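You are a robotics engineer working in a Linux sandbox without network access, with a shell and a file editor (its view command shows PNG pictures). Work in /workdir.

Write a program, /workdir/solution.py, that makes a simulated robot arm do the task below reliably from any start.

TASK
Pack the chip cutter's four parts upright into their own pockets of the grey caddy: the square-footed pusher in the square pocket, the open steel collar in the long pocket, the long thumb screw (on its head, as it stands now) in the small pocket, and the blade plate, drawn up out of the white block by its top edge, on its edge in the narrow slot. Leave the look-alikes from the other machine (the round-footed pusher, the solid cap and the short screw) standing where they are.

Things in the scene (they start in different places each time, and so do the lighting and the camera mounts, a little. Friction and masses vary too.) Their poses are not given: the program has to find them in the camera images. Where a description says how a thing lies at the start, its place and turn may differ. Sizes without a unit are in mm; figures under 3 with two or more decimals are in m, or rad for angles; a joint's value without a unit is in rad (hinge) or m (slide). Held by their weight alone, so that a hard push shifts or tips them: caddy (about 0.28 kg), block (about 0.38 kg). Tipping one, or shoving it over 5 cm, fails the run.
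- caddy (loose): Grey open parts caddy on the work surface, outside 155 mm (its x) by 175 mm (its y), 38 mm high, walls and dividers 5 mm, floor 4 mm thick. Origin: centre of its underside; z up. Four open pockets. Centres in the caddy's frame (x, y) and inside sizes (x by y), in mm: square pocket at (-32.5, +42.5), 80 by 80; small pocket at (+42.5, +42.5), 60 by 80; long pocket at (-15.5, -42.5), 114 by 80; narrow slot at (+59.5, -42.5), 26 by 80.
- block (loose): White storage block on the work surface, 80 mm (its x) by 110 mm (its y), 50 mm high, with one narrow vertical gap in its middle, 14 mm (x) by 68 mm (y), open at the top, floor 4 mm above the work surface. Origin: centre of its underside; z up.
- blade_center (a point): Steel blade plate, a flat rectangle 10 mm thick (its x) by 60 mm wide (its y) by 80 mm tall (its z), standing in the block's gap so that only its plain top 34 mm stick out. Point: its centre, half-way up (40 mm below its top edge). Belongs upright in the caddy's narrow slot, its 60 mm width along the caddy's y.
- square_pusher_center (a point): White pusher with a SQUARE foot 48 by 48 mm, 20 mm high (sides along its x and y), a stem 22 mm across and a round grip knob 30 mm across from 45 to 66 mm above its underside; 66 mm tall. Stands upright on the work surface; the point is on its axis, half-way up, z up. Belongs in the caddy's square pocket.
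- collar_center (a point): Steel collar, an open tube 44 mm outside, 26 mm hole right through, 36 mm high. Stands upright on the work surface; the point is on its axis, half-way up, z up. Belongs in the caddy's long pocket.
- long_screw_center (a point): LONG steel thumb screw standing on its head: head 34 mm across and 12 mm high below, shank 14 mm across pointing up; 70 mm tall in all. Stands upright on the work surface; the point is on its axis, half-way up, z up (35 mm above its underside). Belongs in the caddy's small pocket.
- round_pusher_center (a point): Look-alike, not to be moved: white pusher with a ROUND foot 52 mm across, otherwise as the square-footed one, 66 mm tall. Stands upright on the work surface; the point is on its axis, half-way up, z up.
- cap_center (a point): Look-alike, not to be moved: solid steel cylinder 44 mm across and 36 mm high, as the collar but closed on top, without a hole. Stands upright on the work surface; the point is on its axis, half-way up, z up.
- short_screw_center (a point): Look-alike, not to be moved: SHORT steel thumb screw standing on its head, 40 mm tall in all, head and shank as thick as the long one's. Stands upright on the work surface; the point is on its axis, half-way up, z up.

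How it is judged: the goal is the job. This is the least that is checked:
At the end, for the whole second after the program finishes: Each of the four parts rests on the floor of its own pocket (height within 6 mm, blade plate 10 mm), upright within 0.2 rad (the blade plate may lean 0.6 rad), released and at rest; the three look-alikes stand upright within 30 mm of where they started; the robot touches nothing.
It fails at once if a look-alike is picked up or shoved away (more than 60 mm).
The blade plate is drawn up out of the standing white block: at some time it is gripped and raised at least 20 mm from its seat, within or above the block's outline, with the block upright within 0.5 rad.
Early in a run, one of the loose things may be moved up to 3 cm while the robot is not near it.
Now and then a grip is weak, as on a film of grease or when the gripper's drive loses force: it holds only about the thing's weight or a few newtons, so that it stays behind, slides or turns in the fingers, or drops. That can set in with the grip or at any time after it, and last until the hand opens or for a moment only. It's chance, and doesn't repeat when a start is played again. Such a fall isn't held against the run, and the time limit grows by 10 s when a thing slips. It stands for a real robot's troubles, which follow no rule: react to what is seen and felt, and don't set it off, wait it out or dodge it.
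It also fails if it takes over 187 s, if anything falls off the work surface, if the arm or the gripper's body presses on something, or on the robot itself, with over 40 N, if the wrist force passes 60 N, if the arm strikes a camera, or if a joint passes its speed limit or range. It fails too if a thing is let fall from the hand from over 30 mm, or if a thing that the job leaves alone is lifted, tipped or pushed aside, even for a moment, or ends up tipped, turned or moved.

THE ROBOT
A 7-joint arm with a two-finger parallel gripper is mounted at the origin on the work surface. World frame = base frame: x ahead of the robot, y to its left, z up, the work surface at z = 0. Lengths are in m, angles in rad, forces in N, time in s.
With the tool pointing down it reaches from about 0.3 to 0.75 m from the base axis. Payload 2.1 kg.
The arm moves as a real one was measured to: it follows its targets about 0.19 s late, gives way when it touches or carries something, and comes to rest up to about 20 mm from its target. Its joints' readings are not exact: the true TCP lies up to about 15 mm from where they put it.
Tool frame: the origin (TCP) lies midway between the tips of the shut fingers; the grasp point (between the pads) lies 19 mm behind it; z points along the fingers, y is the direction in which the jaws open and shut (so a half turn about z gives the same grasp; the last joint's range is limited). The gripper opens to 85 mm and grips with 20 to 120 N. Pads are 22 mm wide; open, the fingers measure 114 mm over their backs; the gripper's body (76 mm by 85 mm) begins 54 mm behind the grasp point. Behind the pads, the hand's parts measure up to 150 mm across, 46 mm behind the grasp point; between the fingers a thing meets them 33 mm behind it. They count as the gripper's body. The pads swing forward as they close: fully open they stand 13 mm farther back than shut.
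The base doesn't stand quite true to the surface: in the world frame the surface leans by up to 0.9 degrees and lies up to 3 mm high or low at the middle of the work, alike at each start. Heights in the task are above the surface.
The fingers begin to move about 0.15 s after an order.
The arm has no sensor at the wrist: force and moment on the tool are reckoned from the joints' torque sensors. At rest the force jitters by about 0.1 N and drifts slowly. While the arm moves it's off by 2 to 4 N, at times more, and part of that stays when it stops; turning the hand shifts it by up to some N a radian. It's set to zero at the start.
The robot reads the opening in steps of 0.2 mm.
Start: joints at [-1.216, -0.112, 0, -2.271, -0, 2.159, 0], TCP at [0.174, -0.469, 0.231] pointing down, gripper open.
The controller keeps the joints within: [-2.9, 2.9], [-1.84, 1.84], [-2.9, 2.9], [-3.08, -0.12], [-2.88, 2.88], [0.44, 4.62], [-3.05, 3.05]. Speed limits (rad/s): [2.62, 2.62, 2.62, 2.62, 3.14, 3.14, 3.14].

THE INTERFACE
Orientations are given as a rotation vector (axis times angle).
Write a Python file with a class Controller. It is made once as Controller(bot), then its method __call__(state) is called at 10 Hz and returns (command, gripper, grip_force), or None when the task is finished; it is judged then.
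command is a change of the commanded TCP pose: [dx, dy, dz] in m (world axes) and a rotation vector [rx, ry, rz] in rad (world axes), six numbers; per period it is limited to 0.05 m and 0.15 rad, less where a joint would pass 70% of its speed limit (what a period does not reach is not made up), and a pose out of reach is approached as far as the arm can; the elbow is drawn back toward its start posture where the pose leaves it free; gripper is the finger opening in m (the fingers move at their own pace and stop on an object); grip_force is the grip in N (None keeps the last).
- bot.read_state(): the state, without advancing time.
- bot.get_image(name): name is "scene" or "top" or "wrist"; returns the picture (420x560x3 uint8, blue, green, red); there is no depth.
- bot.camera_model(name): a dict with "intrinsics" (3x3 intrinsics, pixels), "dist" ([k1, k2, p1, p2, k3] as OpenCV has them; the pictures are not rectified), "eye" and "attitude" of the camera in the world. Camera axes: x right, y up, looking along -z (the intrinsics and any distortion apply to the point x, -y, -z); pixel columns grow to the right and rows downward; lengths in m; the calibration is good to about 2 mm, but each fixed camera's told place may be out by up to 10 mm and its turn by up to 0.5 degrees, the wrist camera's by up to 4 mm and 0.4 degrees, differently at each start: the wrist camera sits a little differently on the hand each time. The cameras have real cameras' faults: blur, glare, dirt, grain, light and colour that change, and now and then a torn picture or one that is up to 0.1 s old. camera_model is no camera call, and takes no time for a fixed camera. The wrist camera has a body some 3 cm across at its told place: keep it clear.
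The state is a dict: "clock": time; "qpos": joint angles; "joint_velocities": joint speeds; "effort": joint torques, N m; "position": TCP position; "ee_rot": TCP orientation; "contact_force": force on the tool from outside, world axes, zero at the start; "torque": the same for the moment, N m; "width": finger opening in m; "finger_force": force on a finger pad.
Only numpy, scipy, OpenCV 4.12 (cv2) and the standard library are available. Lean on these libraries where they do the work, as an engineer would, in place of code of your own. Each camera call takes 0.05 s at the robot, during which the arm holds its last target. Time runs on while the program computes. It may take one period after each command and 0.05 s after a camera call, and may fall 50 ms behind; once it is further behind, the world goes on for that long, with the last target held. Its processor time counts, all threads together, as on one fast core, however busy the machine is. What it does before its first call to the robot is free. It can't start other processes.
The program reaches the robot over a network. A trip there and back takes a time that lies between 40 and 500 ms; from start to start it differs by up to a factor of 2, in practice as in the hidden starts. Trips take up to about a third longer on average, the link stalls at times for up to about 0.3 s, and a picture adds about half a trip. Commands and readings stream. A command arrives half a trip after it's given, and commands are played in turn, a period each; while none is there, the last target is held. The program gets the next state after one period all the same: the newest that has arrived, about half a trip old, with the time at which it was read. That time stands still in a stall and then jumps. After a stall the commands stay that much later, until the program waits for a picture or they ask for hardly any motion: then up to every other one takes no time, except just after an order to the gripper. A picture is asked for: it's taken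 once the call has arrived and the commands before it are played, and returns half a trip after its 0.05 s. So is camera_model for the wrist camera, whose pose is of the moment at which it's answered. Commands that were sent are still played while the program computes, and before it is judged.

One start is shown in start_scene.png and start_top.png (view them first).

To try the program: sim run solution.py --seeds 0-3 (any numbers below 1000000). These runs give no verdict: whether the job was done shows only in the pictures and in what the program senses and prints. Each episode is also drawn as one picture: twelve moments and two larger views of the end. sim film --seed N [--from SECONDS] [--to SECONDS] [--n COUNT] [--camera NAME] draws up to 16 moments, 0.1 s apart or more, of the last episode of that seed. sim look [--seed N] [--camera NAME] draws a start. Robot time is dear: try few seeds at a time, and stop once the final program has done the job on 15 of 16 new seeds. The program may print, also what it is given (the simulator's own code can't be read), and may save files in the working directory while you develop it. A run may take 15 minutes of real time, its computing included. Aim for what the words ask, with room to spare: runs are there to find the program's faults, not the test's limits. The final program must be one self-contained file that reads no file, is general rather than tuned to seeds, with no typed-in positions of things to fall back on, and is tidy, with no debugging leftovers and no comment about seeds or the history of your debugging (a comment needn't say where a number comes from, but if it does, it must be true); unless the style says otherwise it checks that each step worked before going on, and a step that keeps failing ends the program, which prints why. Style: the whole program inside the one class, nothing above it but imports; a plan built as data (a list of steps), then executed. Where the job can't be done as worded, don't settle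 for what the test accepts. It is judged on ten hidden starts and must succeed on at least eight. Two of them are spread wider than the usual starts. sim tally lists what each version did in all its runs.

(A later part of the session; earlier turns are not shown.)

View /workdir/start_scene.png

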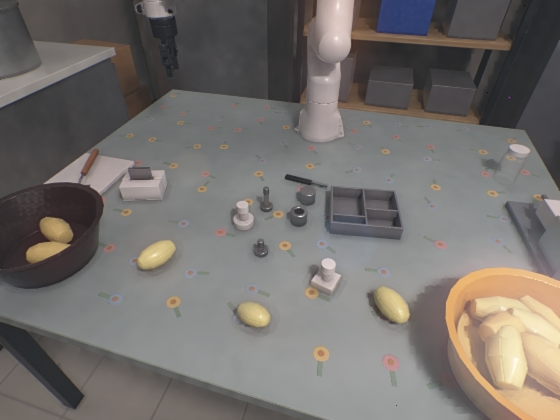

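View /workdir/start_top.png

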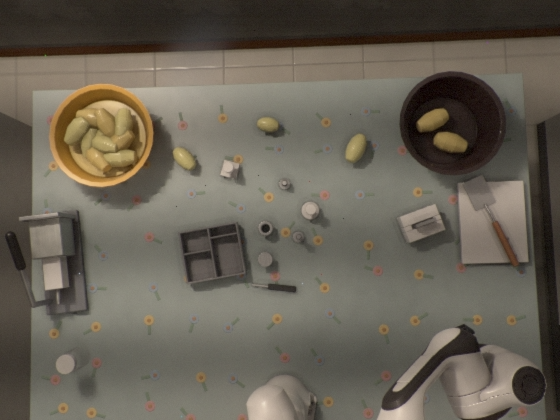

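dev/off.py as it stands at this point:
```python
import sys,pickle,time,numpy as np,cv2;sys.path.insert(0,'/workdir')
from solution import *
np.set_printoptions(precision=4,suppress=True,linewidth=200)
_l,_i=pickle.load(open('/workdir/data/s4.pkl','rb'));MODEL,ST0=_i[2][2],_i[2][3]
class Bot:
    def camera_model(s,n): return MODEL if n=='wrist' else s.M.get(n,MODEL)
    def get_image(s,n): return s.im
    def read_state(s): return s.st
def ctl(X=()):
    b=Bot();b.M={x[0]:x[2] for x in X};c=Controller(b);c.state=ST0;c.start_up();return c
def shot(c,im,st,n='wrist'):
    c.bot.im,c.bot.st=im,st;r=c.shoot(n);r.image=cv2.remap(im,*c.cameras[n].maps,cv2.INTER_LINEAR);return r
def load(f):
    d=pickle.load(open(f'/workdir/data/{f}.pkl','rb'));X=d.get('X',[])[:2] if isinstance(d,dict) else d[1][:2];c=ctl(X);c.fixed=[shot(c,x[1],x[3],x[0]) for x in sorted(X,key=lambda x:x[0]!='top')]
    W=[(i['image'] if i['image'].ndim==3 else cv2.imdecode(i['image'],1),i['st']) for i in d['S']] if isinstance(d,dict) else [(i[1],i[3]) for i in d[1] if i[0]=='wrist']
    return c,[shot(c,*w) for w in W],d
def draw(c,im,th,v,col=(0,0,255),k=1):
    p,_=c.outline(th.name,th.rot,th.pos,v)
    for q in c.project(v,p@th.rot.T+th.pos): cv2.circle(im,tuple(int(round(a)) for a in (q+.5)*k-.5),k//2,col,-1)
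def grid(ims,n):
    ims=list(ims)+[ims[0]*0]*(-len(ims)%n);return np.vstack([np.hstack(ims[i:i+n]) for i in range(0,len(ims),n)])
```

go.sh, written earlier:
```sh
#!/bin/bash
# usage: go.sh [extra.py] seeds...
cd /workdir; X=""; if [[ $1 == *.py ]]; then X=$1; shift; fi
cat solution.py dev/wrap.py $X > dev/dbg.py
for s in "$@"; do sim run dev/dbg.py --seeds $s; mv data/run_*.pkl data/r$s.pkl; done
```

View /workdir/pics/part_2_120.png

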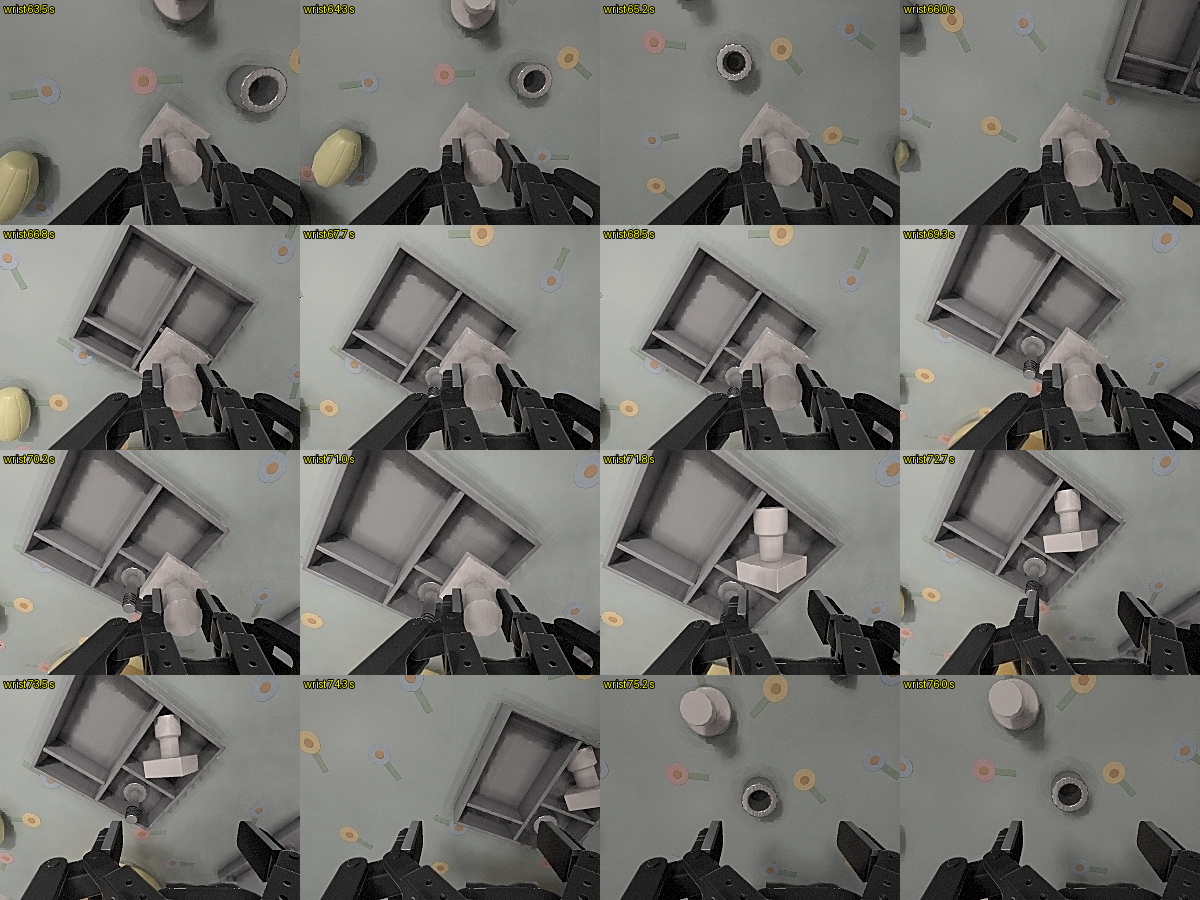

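```bash
cd /workdir && cat > dev/x_two.py <<'E'

_i2=Controller.__init__
def _init2(s,bot):
    _i2(s,bot); s.plan=s.plan[:7]
Controller.__init__=_init2
E
dev/go.sh dev/x_two.py 120; cat dev/rv.py
```

```text
seed 120: ran (53.9 s, 4.67 s of it while the program computed)
  peaks (forces smoothed over 0.04 s; joint_speed as a share of its limit): {'wrist_N': 11.54, 'joint_speed': 0.34}
  printed:
    0.0 survey None
       found caddy 0.46 block 0.40 square pusher 0.43 round pusher 0.46 collar 0.58 cap 0.56 long screw 0.37 short screw 0.39 0.004916297135721535
    10.1 pick long screw
       measure long screw [0.6801 0.1218 0.0059] d [-11.9381   0.7568   0.9917] yaw 0.00 sc 0.44
       fits 
       closed 0.0122 58.5 [ 0.0012  0.0007  0.0001  0.0043  0.0008 -0.0056]
    21.0 place long screw
       held [ 1.1494 -0.     37.1204] [ 2.8382  0.     39.3915] tilt 0.00 ['0.35', '0.40']
       measure caddy [0.5112 0.316  0.0055] d [-3.7576  0.0322  0.5501] yaw 0.14 sc 0.65
       gap 0.8 mm err [-0.0006  0.0006  0.0043  0.006   0.008 ]
    28.1 check long screw
       packed long screw True 0.58 [ 2.7865 -0.8712 -3.2232] tilt 0.00
    29.1 pick square pusher
       measure square pusher [ 0.6537 -0.1199 -0.0015] d [-6.294   4.1002 -4.3983] yaw 0.69 sc 0.58
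       fits square pusher 0.56
       closed 0.0283 59.1 [ 0.0018 -0.0005 -0.0008 -0.0026 -0.0037 -0.0026]
    37.6 place square pusher
       held [ 1.4702  0.     38.018 ] [-24.9127   0.      40.324 ] tilt 0.10 ['0.09', '0.46']
       measure caddy [0.5106 0.317  0.0056] d [-0.6362  0.9606  0.1485] yaw 0.14 sc 0.62
       gap 27.8 mm err [-0.0009  0.0002  0.0048  0.0055  0.0009]
    44.6 s: 'place square pusher' failed: it met something above the pocket's floor
    44.6 place square pusher
       held [-24.9127   0.      40.324 ] [-53.0128   0.      40.8043] tilt 0.46 ['-0.00', '0.35']
       measure caddy [0.5115 0.3179 0.0064] d [0.9246 0.8747 0.7869] yaw 0.14 sc 0.61
       gap 12.6 mm err [ 0.0008 -0.0005 -0.0073  0.0026  0.0072]
    51.3 check square pusher
       packed square pusher True 0.44 [-12.8934 -11.4031  -3.5486] tilt 0.00
    All four parts are packed.
seed 120 drawn, picture: /workdir/pics/film_52_120.png
1 run
from off import *
f=sys.argv[1];c,S,d=load(f);c.mount.eye=d['model'][2];V=[c.make_view(s) for s in S]
lo=int(sys.argv[2]) if len(sys.argv)>2 else 4
ims=[]
for k in range(lo,min(len(S),lo+12)):
    im=S[k].image.copy();im=np.uint8(255*(im/255)**.8);im[V[k].sharp[...,2]==0,0]=110
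    B={}
    for th,idx in d['F']:
        if k in idx and (th['name'] not in B or th['score']>B[th['name']]['score']):B[th['name']]=th
    for j,th in enumerate(B.values()):
        draw(c,im,Record(**th),V[k],[(0,0,255),(0,255,0),(255,0,255),(0,255,255)][j%4]);cv2.putText(im,'%s %.2f'%(th['name'],th['score']),(4,34+16*j),0,.5,(0,255,255),1)
    cv2.putText(im,'%d %.1f %s'%(k,d['S'][k]['st']['clock'],d['S'][k]['tag']),(4,16),0,.5,(255,255,255),1);ims.append(im)
cv2.imwrite('pics/a.png',grid(ims,3))
```

```bash
cd /workdir && PYTHONPATH=dev python3 dev/rv.py r120 7
```

View /workdir/pics/a.png

```text
Traceback (most recent call last):
  File "/workdir/dev/rv.py", line 1, in <module>
    from off import *
  File "/workdir/dev/off.py", line 1, in <module>
    import sys,pickle,time,numpy as np,cv2;sys.path.insert(0,'/workdir')
    ^^^^^^^^^^^^^^^^^^^^^^^^^^^^^^^^^^^^^^
ModuleNotFoundError: No module named 'cv2'
```

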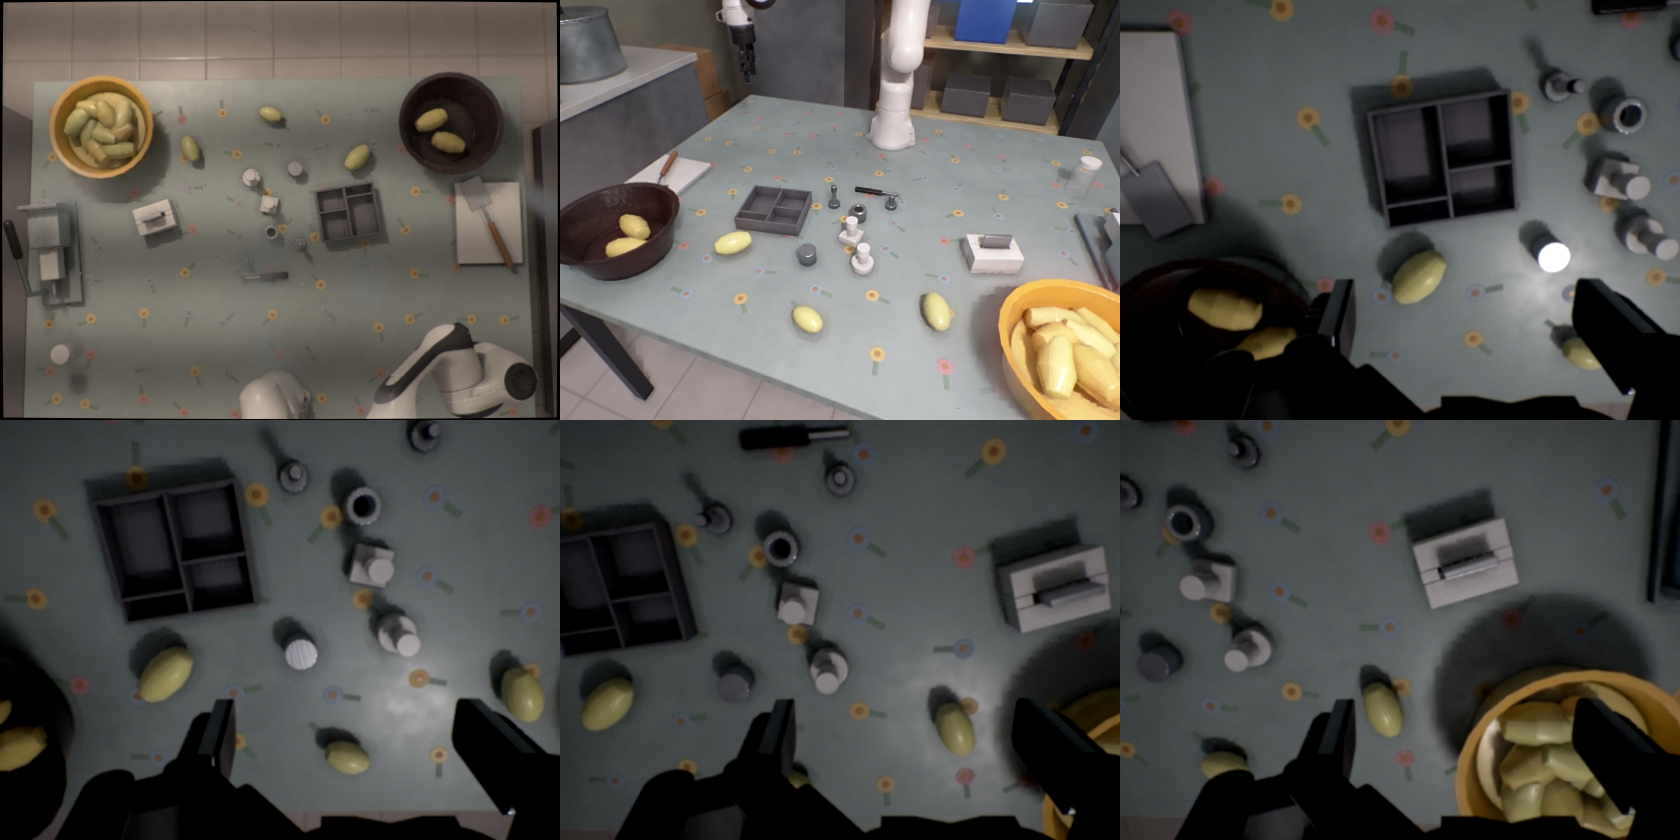

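```bash
cd /workdir/dev && cat > t14.py <<'E'
from off import *
c,S,d=load('r120');c.mount.eye=d['model'][2];V=[c.make_view(s) for s in S]
ks=[k for k,x in enumerate(d['S']) if x['tag'].startswith('place sq') or x['tag'].startswith('check sq')]
kp=[k for k,x in enumerate(d['S']) if x['tag'].startswith('pick sq')][-1]
th=max((t for t,i in d['F'] if kp in i and t['name']=='square pusher'),key=lambda t:t['score'])
L=[l for l in d['L'] if l['tag'].startswith('pick sq')][-1]
c.things={}
held=Record(name='square pusher',pos=np.array([.0015,0,.038]),rot=c.spin(L['ee_rot']).T@th['rot'])
ims=[]
for k in ks[:2]:
    v=V[k];local=Record(**{**vars(v),**vars(c.mount)})
    im=cv2.resize(S[k].image,None,fx=2,fy=2);im[cv2.resize(v.sharp[...,2],None,fx=2,fy=2)==0,0]=110
    ims.append(im[240:,300:1000].copy())
    draw(c,im,held,local,k=2);ims.append(im[240:,300:1000])
    e=c.refine(held,[local],[.004,0,.005,0,0,0]);print(e.pos,e.score)
    ims.append(cv2.resize(cv2.cvtColor(np.uint8(255*np.abs(S[k].field)),8),None,fx=2,fy=2)[240:,300:1000])
cv2.imwrite('../pics/a.png',grid(ims,3))
E
python3 t14.py
```

View /workdir/pics/a.png

```text
[-0.002   0.      0.0339] 0.08683051
[0.0003 0.     0.0367] 0.12990108
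```

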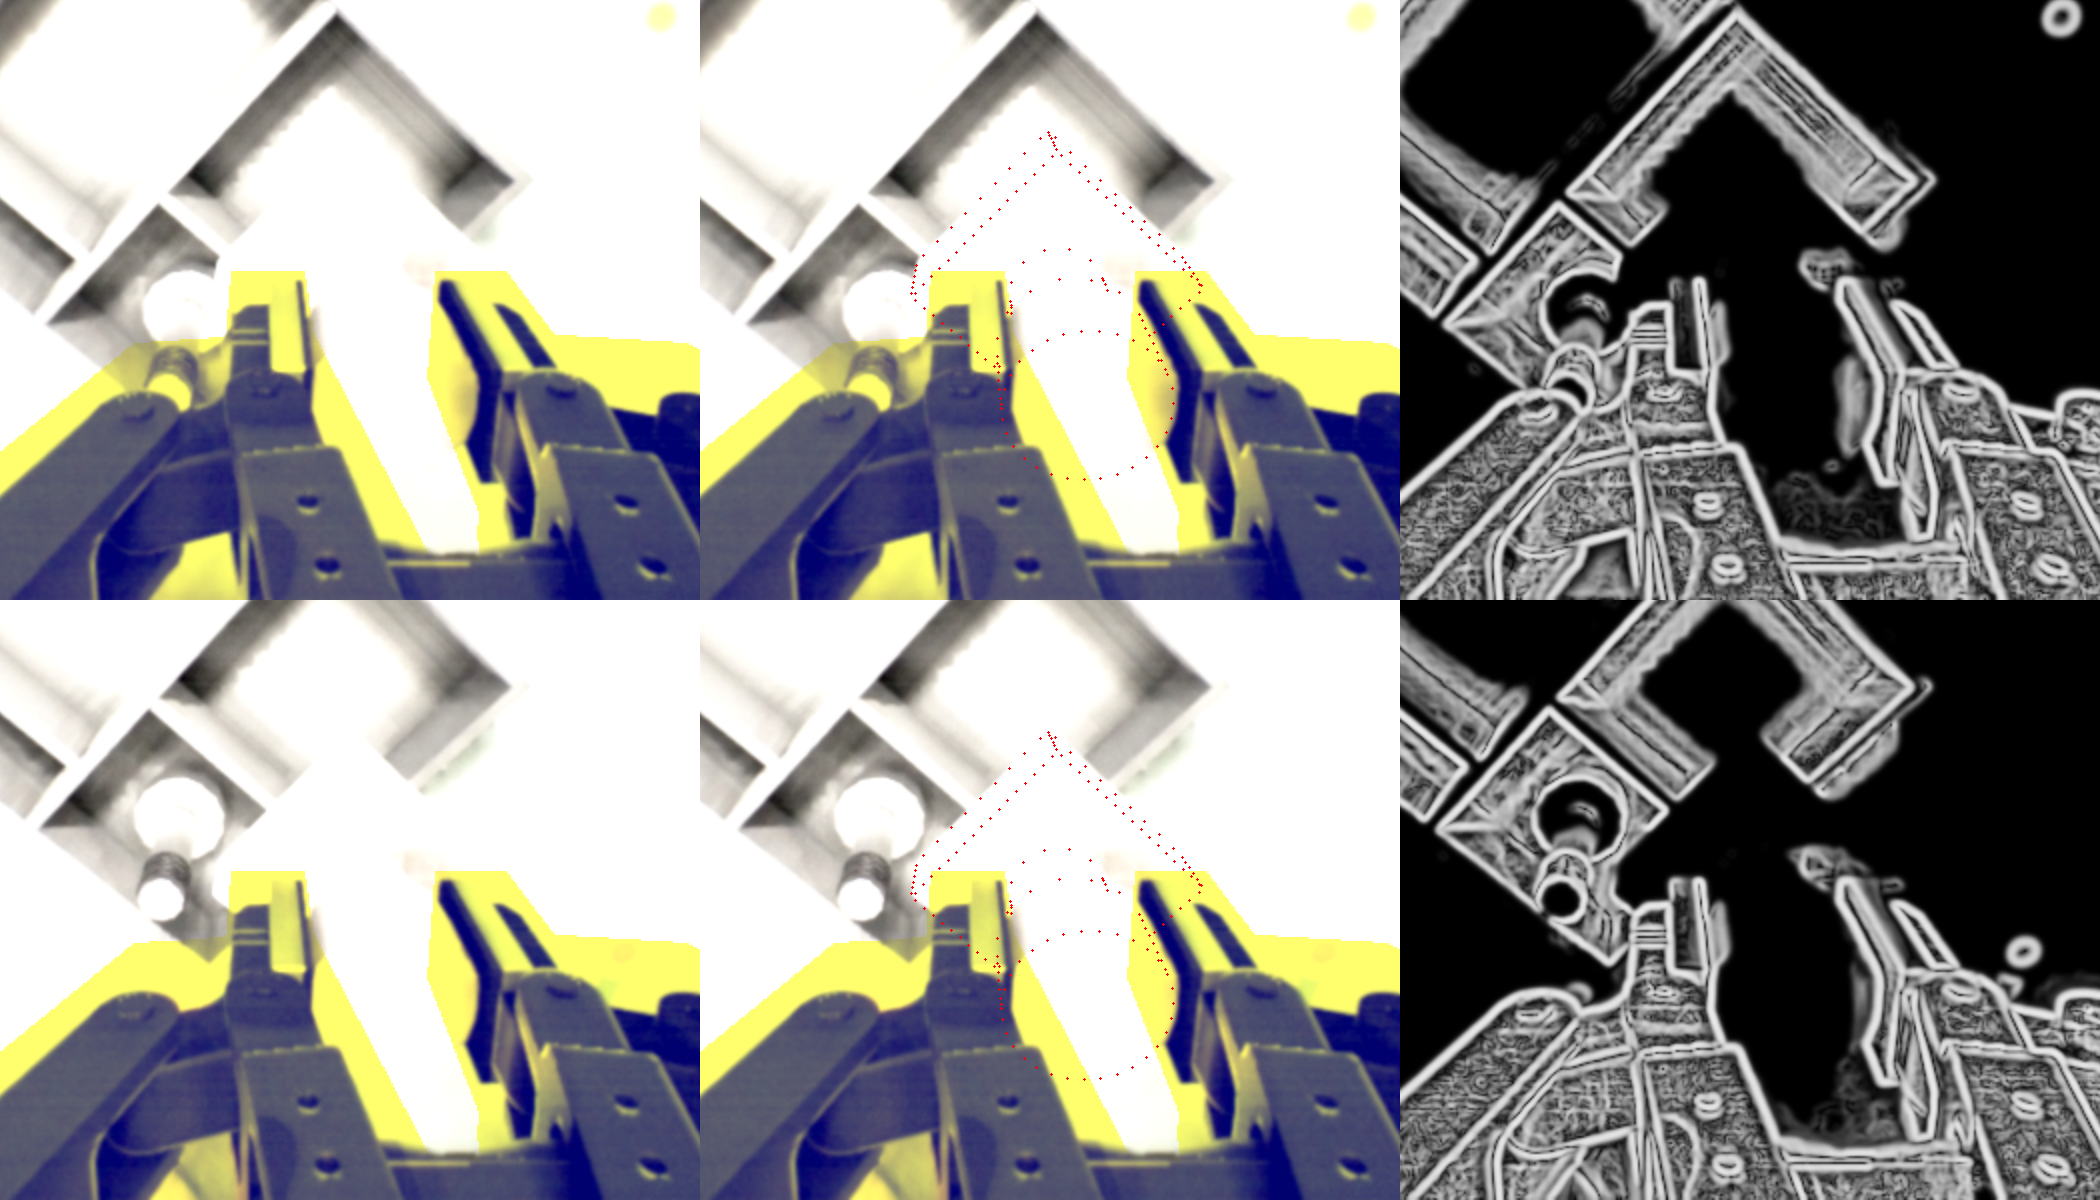

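```bash
cd /workdir && python3 dev/rv.py r120 4; cd dev; python3 - <<'E'
from off import *
import glob,os
for f in sorted(os.path.basename(p)[:-4] for p in glob.glob('/workdir/data/r*.pkl')):
    d=pickle.load(open(f'/workdir/data/{f}.pkl','rb'))
    ims=[i['image'] if i['image'].ndim==3 else cv2.imdecode(i['image'],1) for i in d['S']]
    print(f,' '.join('%s%d'%(s['tag'][:2],100*(im[:300,:,1]>245).mean()) for im,s in zip(ims,d['S'])))
E
```

View /workdir/pics/a.png

```text
r106 su0 su0 su0 su0 su0 su0 su0 su0
r11 su0 su0 su0 su0 pi0 pl20 ch18 pi0 pl22 ch12 pi0 pl16 ch4 pi0 pl1 ch1 in4
r120 su75 su68 su64 su53 pi65 pl74 ch73 pi81 pl83 pl79 ch72
r18 su0 su0 su0 su0 pi0 pl0 ch0 pi0 pl0 ch0 pi0 pl0 ch0 pi0 pl0 ch0 in0
r20 
r21 su0 su0 su0 su0 pi0 fi0 fi0 pi0 pl0 ch0 pi0 fi0 fi0 pi0 fi0 fi0 pi0 pl2 ch0 pi0 pl0 ch0 pi0 pl0 ch0 in0 fi0 fi0
r22 su0 su0 su0 su0 pi0 pl0 ch0 pi0 pl0 ch0 pi0 pl0 ch0 pi0 pi0 pl0 ch0 in0
r23 su14 su8 su7 su12 pi9 pl48 ch44 pi10 pl52 ch46 pi10 pl67 ch57 pi13 pl50 ch47 in47
r25 su0 su0 su0 su0 pi0 pl3 ch3 pi0 pl3 ch4 pi1 pl0 ch0 pi0 pl0 ch0 in0 fi0 fi1
r26 su0 su0 su0 su0 pi0 pl0 ch0 pi0 pl0 ch1 pi1 pl12 ch10 pi1 pl7 ch6 in9
r27 su0 su0 su0 su0 pi0 pl8 fi0 fi0 pi0 pl4 fi1 fi0 pi0 pl13 fi1 fi0 pi0 pl17 fi2 fi1
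r28 su0 su0 su0 su1 pi2 fi1 fi0 pi0 fi0 fi0 pi0 fi2 fi0 pi0 fi0 fi2
r29 su0 su0 su1 su0 pi0 fi2 fi0 fi0 fi0 fi1 fi0 fi2 fi0 fi0 fi0 fi1 fi0 fi2 fi0 fi0 fi0 fi1 fi0 fi2 fi0 fi0 fi0 fi1 fi0 fi2 fi0 fi0 fi0 fi1 fi0
r4 su0 su0 su0 su0 pi0 pl13 ch12 pi0 pl24 ch31 pi0
r6 su1 su0 su0 su0 pi0 pl0 ch0 pi0 pl1 ch2 pi0 pl10 ch6 pi0 pl4 ch4
r9 su0 su0 su0 su0 pi0 pl7 ch1 pi0 pl0 ch0 pi0 pl2 ch1 pi0 pl3 ch1 in0
```

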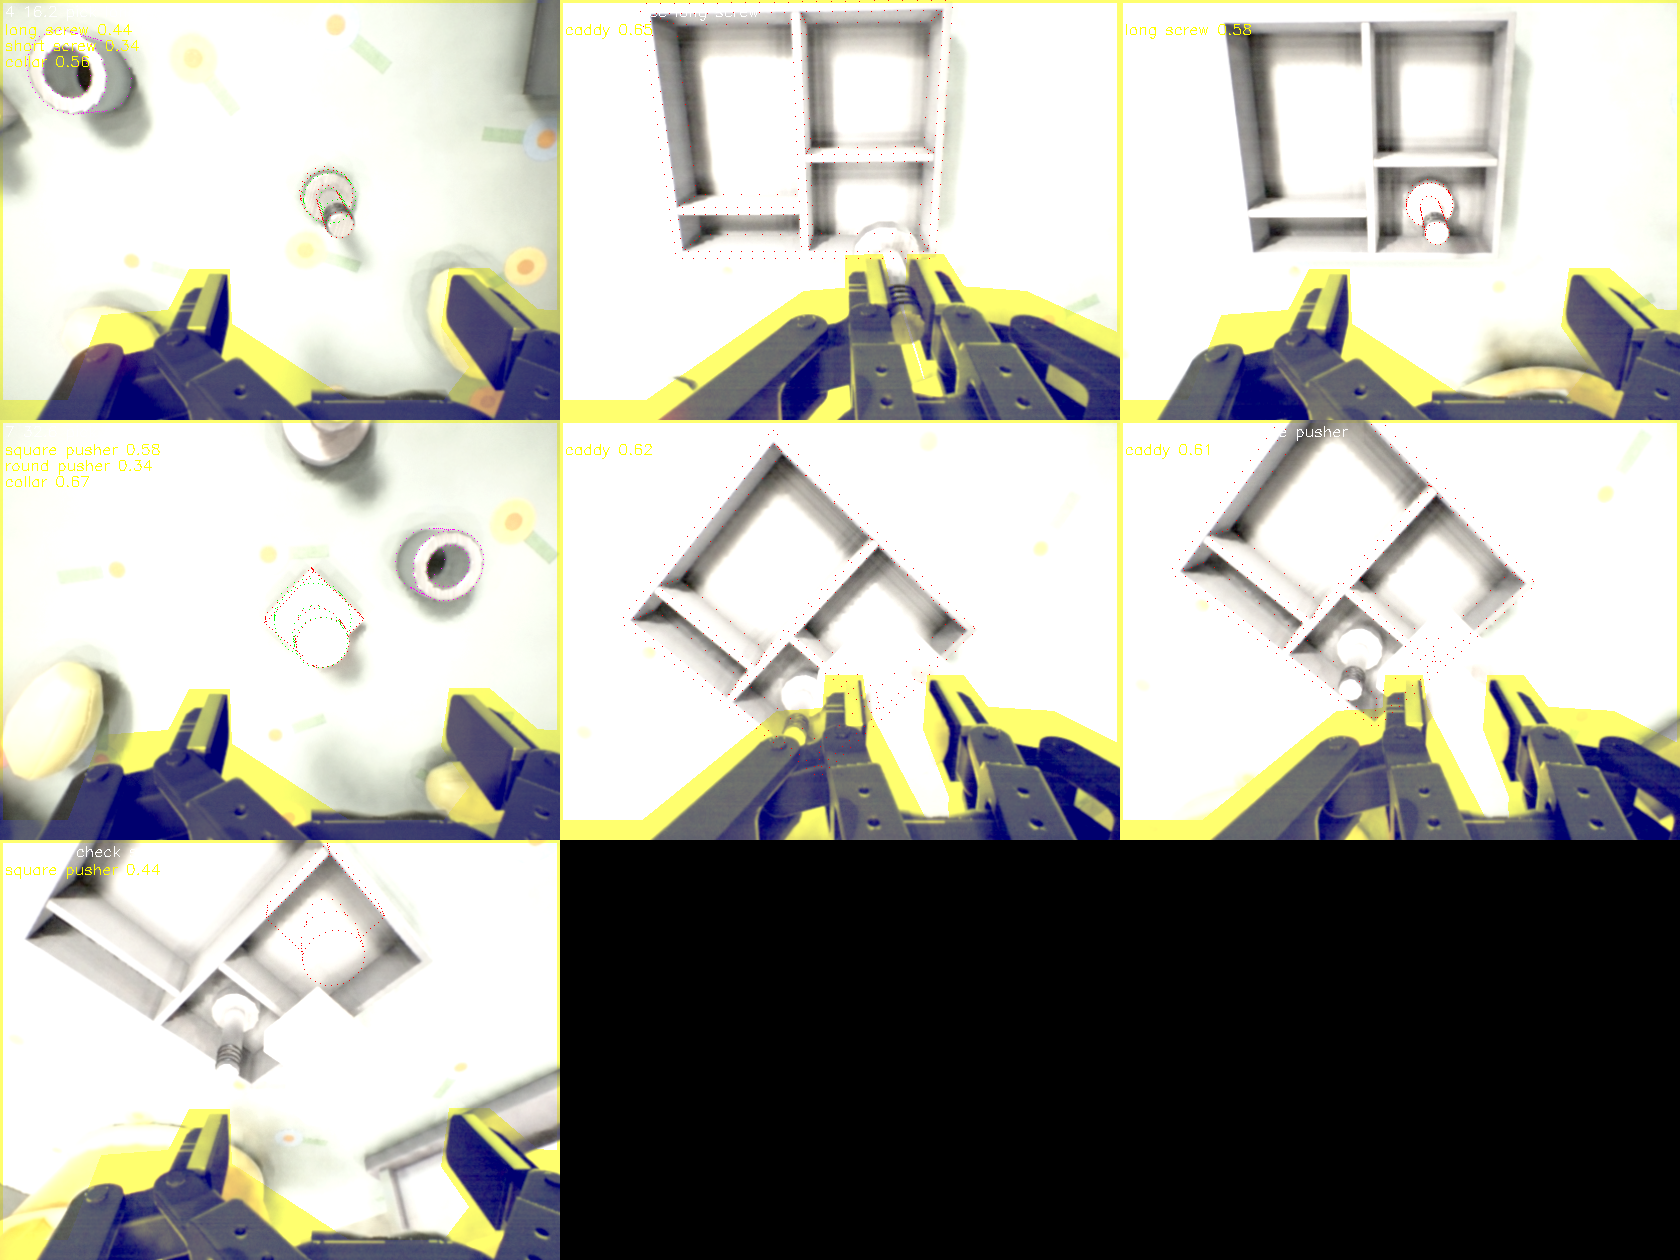

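```bash
cd /workdir/dev && cat > t15.py <<'E'
from off import *
N=list(Controller.PARTS)
def cases():
  for f in 'r6 r9 r11 r18 r21 r22 r23 r25 r26 r4 r120'.split():
    c,S,d=load(f);c.mount.eye=d['model'][2];c.levels={'a':0}
    for k,x in enumerate(d['S']):
        tag=x['tag']
        if not tag.startswith(('check','insp')):continue
        j=max(i[0] for t,i in d['F'] if t['name']=='caddy' and i and 3<i[0]<=k)
        cad=Record(**max((t for t,i in d['F'] if t['name']=='caddy' and i==[j]),key=lambda t:t['score']))
        done=4 if tag.startswith('insp') else N.index(tag[6:])+1
        if f=='r120':done=1
        yield f,k,c,S[k],cad,done
if __name__=='__main__':
  R={}
  for f,k,c,s,cad,done in cases():
    c.things={'caddy':cad};v=c.make_view(s);w=c.without_known(s)
    for i,n in enumerate(N):
        if not c.seeing([v],c.pocket(n)):continue
        t=c.in_pocket(n,[v]);T=[c.template(n,t.rot,t.pos,w)]
        b=c.agreement(T,t.rot,t.pos[None])[0]
        px=np.int32(c.project(v,T[0].points@t.rot.T+t.pos)).clip(0,[559,419])
        R.setdefault((n,i<done),[]).append((t.score,b,s.glare[px[:,1],px[:,0]].mean(),f,k))
  for key in sorted(R):
    r=sorted(R[key],key=lambda x:x[1],reverse=not key[1])
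    print(key,len(r),' | '.join('%.2f %.2f g%.1f %s/%d'%x for x in r[:7]))
    r=sorted(R[key],key=lambda x:x[0],reverse=not key[1])
    print('       by raw',' | '.join('%.2f %.2f g%.1f %s/%d'%x for x in r[:7]))
E
python3 t15.py
```

```text
('blade', False) 26 0.51 0.15 g0.0 r21/21 | 0.43 0.10 g0.0 r18/6 | 0.46 0.08 g0.0 r18/12 | 0.45 0.07 g0.0 r11/12 | 0.47 0.07 g0.3 r120/10 | 0.50 0.06 g0.2 r120/6 | 0.56 0.06 g0.0 r23/9
       by raw 0.62 0.02 g0.0 r25/6 | 0.60 0.00 g0.0 r11/9 | 0.59 0.02 g0.0 r23/6 | 0.58 -0.00 g0.0 r6/6 | 0.56 0.06 g0.0 r23/9 | 0.55 0.01 g0.0 r11/6 | 0.55 0.01 g0.0 r26/6
('blade', True) 17 0.51 0.07 g0.0 r22/17 | 0.50 0.07 g0.0 r9/16 | 0.56 0.09 g0.0 r25/16 | 0.78 0.11 g0.0 r11/16 | 0.69 0.11 g0.0 r21/25 | 0.64 0.16 g0.2 r23/16 | 0.56 0.19 g0.0 r21/24
       by raw 0.50 0.07 g0.0 r9/16 | 0.51 0.21 g0.0 r18/15 | 0.51 0.07 g0.0 r22/17 | 0.54 0.25 g0.0 r6/15 | 0.56 0.19 g0.0 r21/24 | 0.56 0.09 g0.0 r25/16 | 0.57 0.21 g0.0 r26/15
('collar', False) 22 0.28 0.11 g0.6 r120/6 | 0.20 0.10 g0.0 r11/9 | 0.20 0.09 g0.0 r22/9 | 0.16 0.08 g0.0 r6/9 | 0.18 0.08 g0.0 r22/6 | 0.16 0.08 g0.0 r26/9 | 0.16 0.07 g0.0 r23/6
       by raw 0.28 0.11 g0.6 r120/6 | 0.25 0.07 g0.6 r120/10 | 0.22 0.05 g0.0 r9/9 | 0.20 0.09 g0.0 r22/9 | 0.20 0.10 g0.0 r11/9 | 0.20 0.07 g0.0 r21/18 | 0.19 0.07 g0.0 r9/6
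('collar', True) 26 0.72 0.44 g0.0 r23/15 | 0.68 0.45 g0.0 r21/25 | 0.67 0.45 g0.0 r9/12 | 0.68 0.45 g0.0 r21/24 | 0.66 0.45 g0.0 r6/15 | 0.73 0.46 g0.0 r11/12 | 0.69 0.46 g0.0 r25/12
       by raw 0.66 0.45 g0.0 r6/15 | 0.66 0.46 g0.0 r6/12 | 0.67 0.45 g0.0 r9/12 | 0.68 0.45 g0.0 r21/24 | 0.68 0.45 g0.0 r21/25 | 0.68 0.46 g0.0 r26/12 | 0.69 0.46 g0.0 r26/15
('long screw', True) 46 0.31 0.22 g0.0 r18/12 | 0.42 0.25 g0.0 r18/9 | 0.34 0.26 g0.0 r21/21 | 0.43 0.27 g0.0 r6/9 | 0.47 0.28 g0.1 r120/10 | 0.37 0.28 g0.0 r23/12 | 0.48 0.30 g0.0 r26/9
       by raw 0.31 0.22 g0.0 r18/12 | 0.34 0.26 g0.0 r21/21 | 0.37 0.28 g0.0 r23/12 | 0.39 0.30 g0.0 r26/12 | 0.41 0.32 g0.0 r25/12 | 0.42 0.25 g0.0 r18/9 | 0.43 0.27 g0.0 r6/9
('square pusher', False) 12 0.53 0.28 g0.3 r120/6 | 0.31 0.17 g0.0 r22/6 | 0.28 0.12 g0.0 r25/6 | 0.20 0.08 g0.0 r26/6 | 0.30 0.07 g0.0 r21/9 | 0.30 0.07 g0.0 r23/6 | 0.23 0.06 g0.0 r11/6
       by raw 0.53 0.28 g0.3 r120/6 | 0.44 0.01 g0.3 r120/10 | 0.31 0.17 g0.0 r22/6 | 0.30 0.07 g0.0 r21/9 | 0.30 0.07 g0.0 r23/6 | 0.28 0.12 g0.0 r25/6 | 0.28 0.03 g0.0 r18/6
('square pusher', True) 36 0.48 0.21 g0.0 r23/15 | 0.47 0.23 g0.0 r26/15 | 0.55 0.24 g0.0 r18/15 | 0.65 0.28 g0.0 r11/15 | 0.58 0.28 g0.0 r25/12 | 0.61 0.31 g0.0 r26/12 | 0.68 0.31 g0.0 r21/24
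       by raw 0.47 0.23 g0.0 r26/15 | 0.48 0.21 g0.0 r23/15 | 0.54 0.31 g0.0 r22/16 | 0.55 0.34 g0.0 r9/15 | 0.55 0.24 g0.0 r18/15 | 0.56 0.33 g0.0 r6/12 | 0.57 0.38 g0.0 r22/12
```

```bash
cd /workdir/dev && cat > t16.py <<'E'
from t15 import *
def beside(c,s,th):
    view=c.make_view(s);cad=c.things['caddy']
    p,t=c.outline('caddy',cad.rot,cad.pos,view)
    ends=c.project(view,np.stack([p-.008*t,p+.008*t],1)@cad.rot.T+cad.pos)
    keep=np.ones((420,560),np.float32);cv2.polylines(keep,np.int32(np.rint(ends)),False,0,th)
    view.sharp=view.sharp*keep[...,None];view.soft=cv2.GaussianBlur(view.sharp,(0,0),2)*np.float32([1.6,1.6,1,1])
    return view
if __name__=='__main__':
  R={};ims=[]
  for f,k,c,s,cad,done in cases():
    c.things={'caddy':cad};v=beside(c,s,int(sys.argv[1]))
    for i,n in enumerate(N):
        if not c.seeing([c.make_view(s)],c.pocket(n)) or (n=='long screw' and k>6 and k<16):continue
        t=c.in_pocket(n,[v])
        px=np.int32(c.project(v,c.outline(n,t.rot,t.pos,v)[0]@t.rot.T+t.pos)).clip(0,[559,419])
        R.setdefault((n,i<done),[]).append((t.score,c.tilt(t),s.glare[px[:,1],px[:,0]].mean(),f,k))
        if n=='blade' and i<done:
            im=s.image.copy();draw(c,im,t,v);m=px.mean(0).astype(int).clip(90,[470,330]);ims.append(cv2.resize(im[m[1]-90:m[1]+90,m[0]-90:m[0]+90],None,fx=1.6,fy=1.6));cv2.putText(ims[-1],'%s/%d %.2f'%(f,k,t.score),(4,14),0,.5,(0,255,255))
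  for key in sorted(R):
    r=sorted(R[key],reverse=not key[1])
    print(key,len(r),' | '.join('%.2f t%.2f g%.1f %s/%d'%x for x in r[:8]))
  cv2.imwrite('../pics/a.png',grid(ims,6))
E
python3 t16.py 3; python3 t16.py 5
```

View /workdir/pics/a.png

```text
('blade', False) 26 0.54 t0.09 g0.0 r21/21 | 0.52 t0.26 g0.0 r21/18 | 0.49 t0.25 g0.0 r23/9 | 0.49 t0.18 g0.3 r120/6 | 0.44 t0.18 g0.0 r21/9 | 0.43 t0.01 g0.0 r18/12 | 0.42 t0.25 g0.0 r11/9 | 0.41 t0.19 g0.0 r6/6
('blade', True) 17 0.36 t0.01 g0.0 r9/16 | 0.39 t0.01 g0.0 r22/17 | 0.40 t0.09 g0.0 r25/16 | 0.48 t0.17 g0.0 r11/16 | 0.52 t0.09 g0.0 r21/25 | 0.53 t0.01 g0.0 r18/15 | 0.55 t0.02 g0.0 r26/15 | 0.56 t0.04 g0.0 r6/15
('collar', False) 22 0.28 t0.00 g0.6 r120/6 | 0.23 t0.00 g0.6 r120/10 | 0.20 t0.00 g0.0 r22/9 | 0.20 t0.00 g0.0 r11/9 | 0.19 t0.00 g0.0 r9/6 | 0.19 t0.00 g0.0 r9/9 | 0.18 t0.00 g0.0 r22/6 | 0.18 t0.00 g0.0 r25/9
('collar', True) 26 0.66 t0.00 g0.0 r6/15 | 0.66 t0.00 g0.0 r6/12 | 0.67 t0.00 g0.0 r9/12 | 0.67 t0.00 g0.0 r21/24 | 0.68 t0.00 g0.0 r21/25 | 0.68 t0.00 g0.0 r26/12 | 0.69 t0.00 g0.0 r18/15 | 0.69 t0.00 g0.0 r25/12
('long screw', True) 22 0.34 t0.00 g0.0 r21/21 | 0.52 t0.00 g0.0 r6/6 | 0.53 t0.00 g0.0 r26/16 | 0.54 t0.00 g0.0 r4/6 | 0.55 t0.00 g0.0 r21/25 | 0.56 t0.00 g0.0 r18/16 | 0.56 t0.00 g0.0 r21/18 | 0.57 t0.00 g0.0 r26/6
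('square pusher', False) 12 0.53 t0.00 g0.3 r120/6 | 0.34 t0.00 g0.3 r120/10 | 0.33 t0.00 g0.0 r25/6 | 0.31 t0.00 g0.0 r22/6 | 0.29 t0.00 g0.0 r23/6 | 0.27 t0.00 g0.0 r21/9 | 0.27 t0.00 g0.0 r18/6 | 0.25 t0.00 g0.0 r11/6
('square pusher', True) 36 0.37 t0.00 g0.0 r26/15 | 0.42 t0.00 g0.0 r23/15 | 0.42 t0.00 g0.0 r18/15 | 0.53 t0.00 g0.0 r22/16 | 0.54 t0.00 g0.0 r6/15 | 0.55 t0.00 g0.0 r9/15 | 0.56 t0.00 g0.0 r21/24 | 0.56 t0.00 g0.0 r11/15
('blade', False) 26 0.52 t0.17 g0.0 r21/21 | 0.51 t0.21 g0.0 r18/6 | 0.50 t0.26 g0.0 r21/18 | 0.46 t0.26 g0.0 r120/6 | 0.44 t0.26 g0.0 r18/12 | 0.43 t0.25 g0.0 r11/12 | 0.43 t0.34 g0.0 r11/9 | 0.41 t0.18 g0.0 r21/9
('blade', True) 17 0.32 t0.18 g0.0 r9/16 | 0.33 t0.18 g0.0 r22/17 | 0.39 t0.09 g0.0 r25/16 | 0.49 t0.26 g0.0 r21/25 | 0.49 t0.17 g0.0 r11/16 | 0.51 t0.09 g0.0 r21/24 | 0.52 t0.16 g0.0 r26/15 | 0.53 t0.01 g0.0 r18/15
('collar', False) 22 0.28 t0.00 g0.6 r120/6 | 0.22 t0.00 g0.6 r120/10 | 0.20 t0.00 g0.0 r22/9 | 0.20 t0.00 g0.0 r11/9 | 0.19 t0.00 g0.0 r9/9 | 0.19 t0.00 g0.0 r9/6 | 0.18 t0.00 g0.0 r22/6 | 0.18 t0.00 g0.0 r25/9
('collar', True) 26 0.66 t0.00 g0.0 r6/15 | 0.66 t0.00 g0.0 r6/12 | 0.67 t0.00 g0.0 r9/12 | 0.67 t0.00 g0.0 r21/24 | 0.68 t0.00 g0.0 r21/25 | 0.68 t0.00 g0.0 r26/12 | 0.69 t0.00 g0.0 r18/15 | 0.69 t0.00 g0.0 r25/12
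('long screw', True) 22 0.34 t0.00 g0.0 r21/21 | 0.51 t0.00 g0.0 r6/6 | 0.53 t0.00 g0.0 r26/16 | 0.53 t0.00 g0.0 r4/6 | 0.55 t0.00 g0.0 r21/25 | 0.56 t0.00 g0.0 r18/16 | 0.57 t0.00 g0.0 r21/18 | 0.57 t0.00 g0.1 r120/6
('square pusher', False) 12 0.53 t0.00 g0.3 r120/6 | 0.33 t0.00 g0.0 r22/6 | 0.33 t0.00 g0.0 r25/6 | 0.29 t0.00 g0.0 r23/6 | 0.27 t0.00 g0.0 r21/9 | 0.25 t0.00 g0.0 r11/6 | 0.25 t0.00 g0.0 r18/6 | 0.24 t0.00 g0.2 r120/10
('square pusher', True) 36 0.35 t0.00 g0.0 r26/15 | 0.39 t0.00 g0.0 r23/15 | 0.39 t0.00 g0.0 r18/15 | 0.53 t0.00 g0.0 r21/24 | 0.53 t0.00 g0.0 r11/15 | 0.53 t0.00 g0.0 r22/16 | 0.54 t0.00 g0.0 r6/15 | 0.55 t0.00 g0.0 r9/15
```

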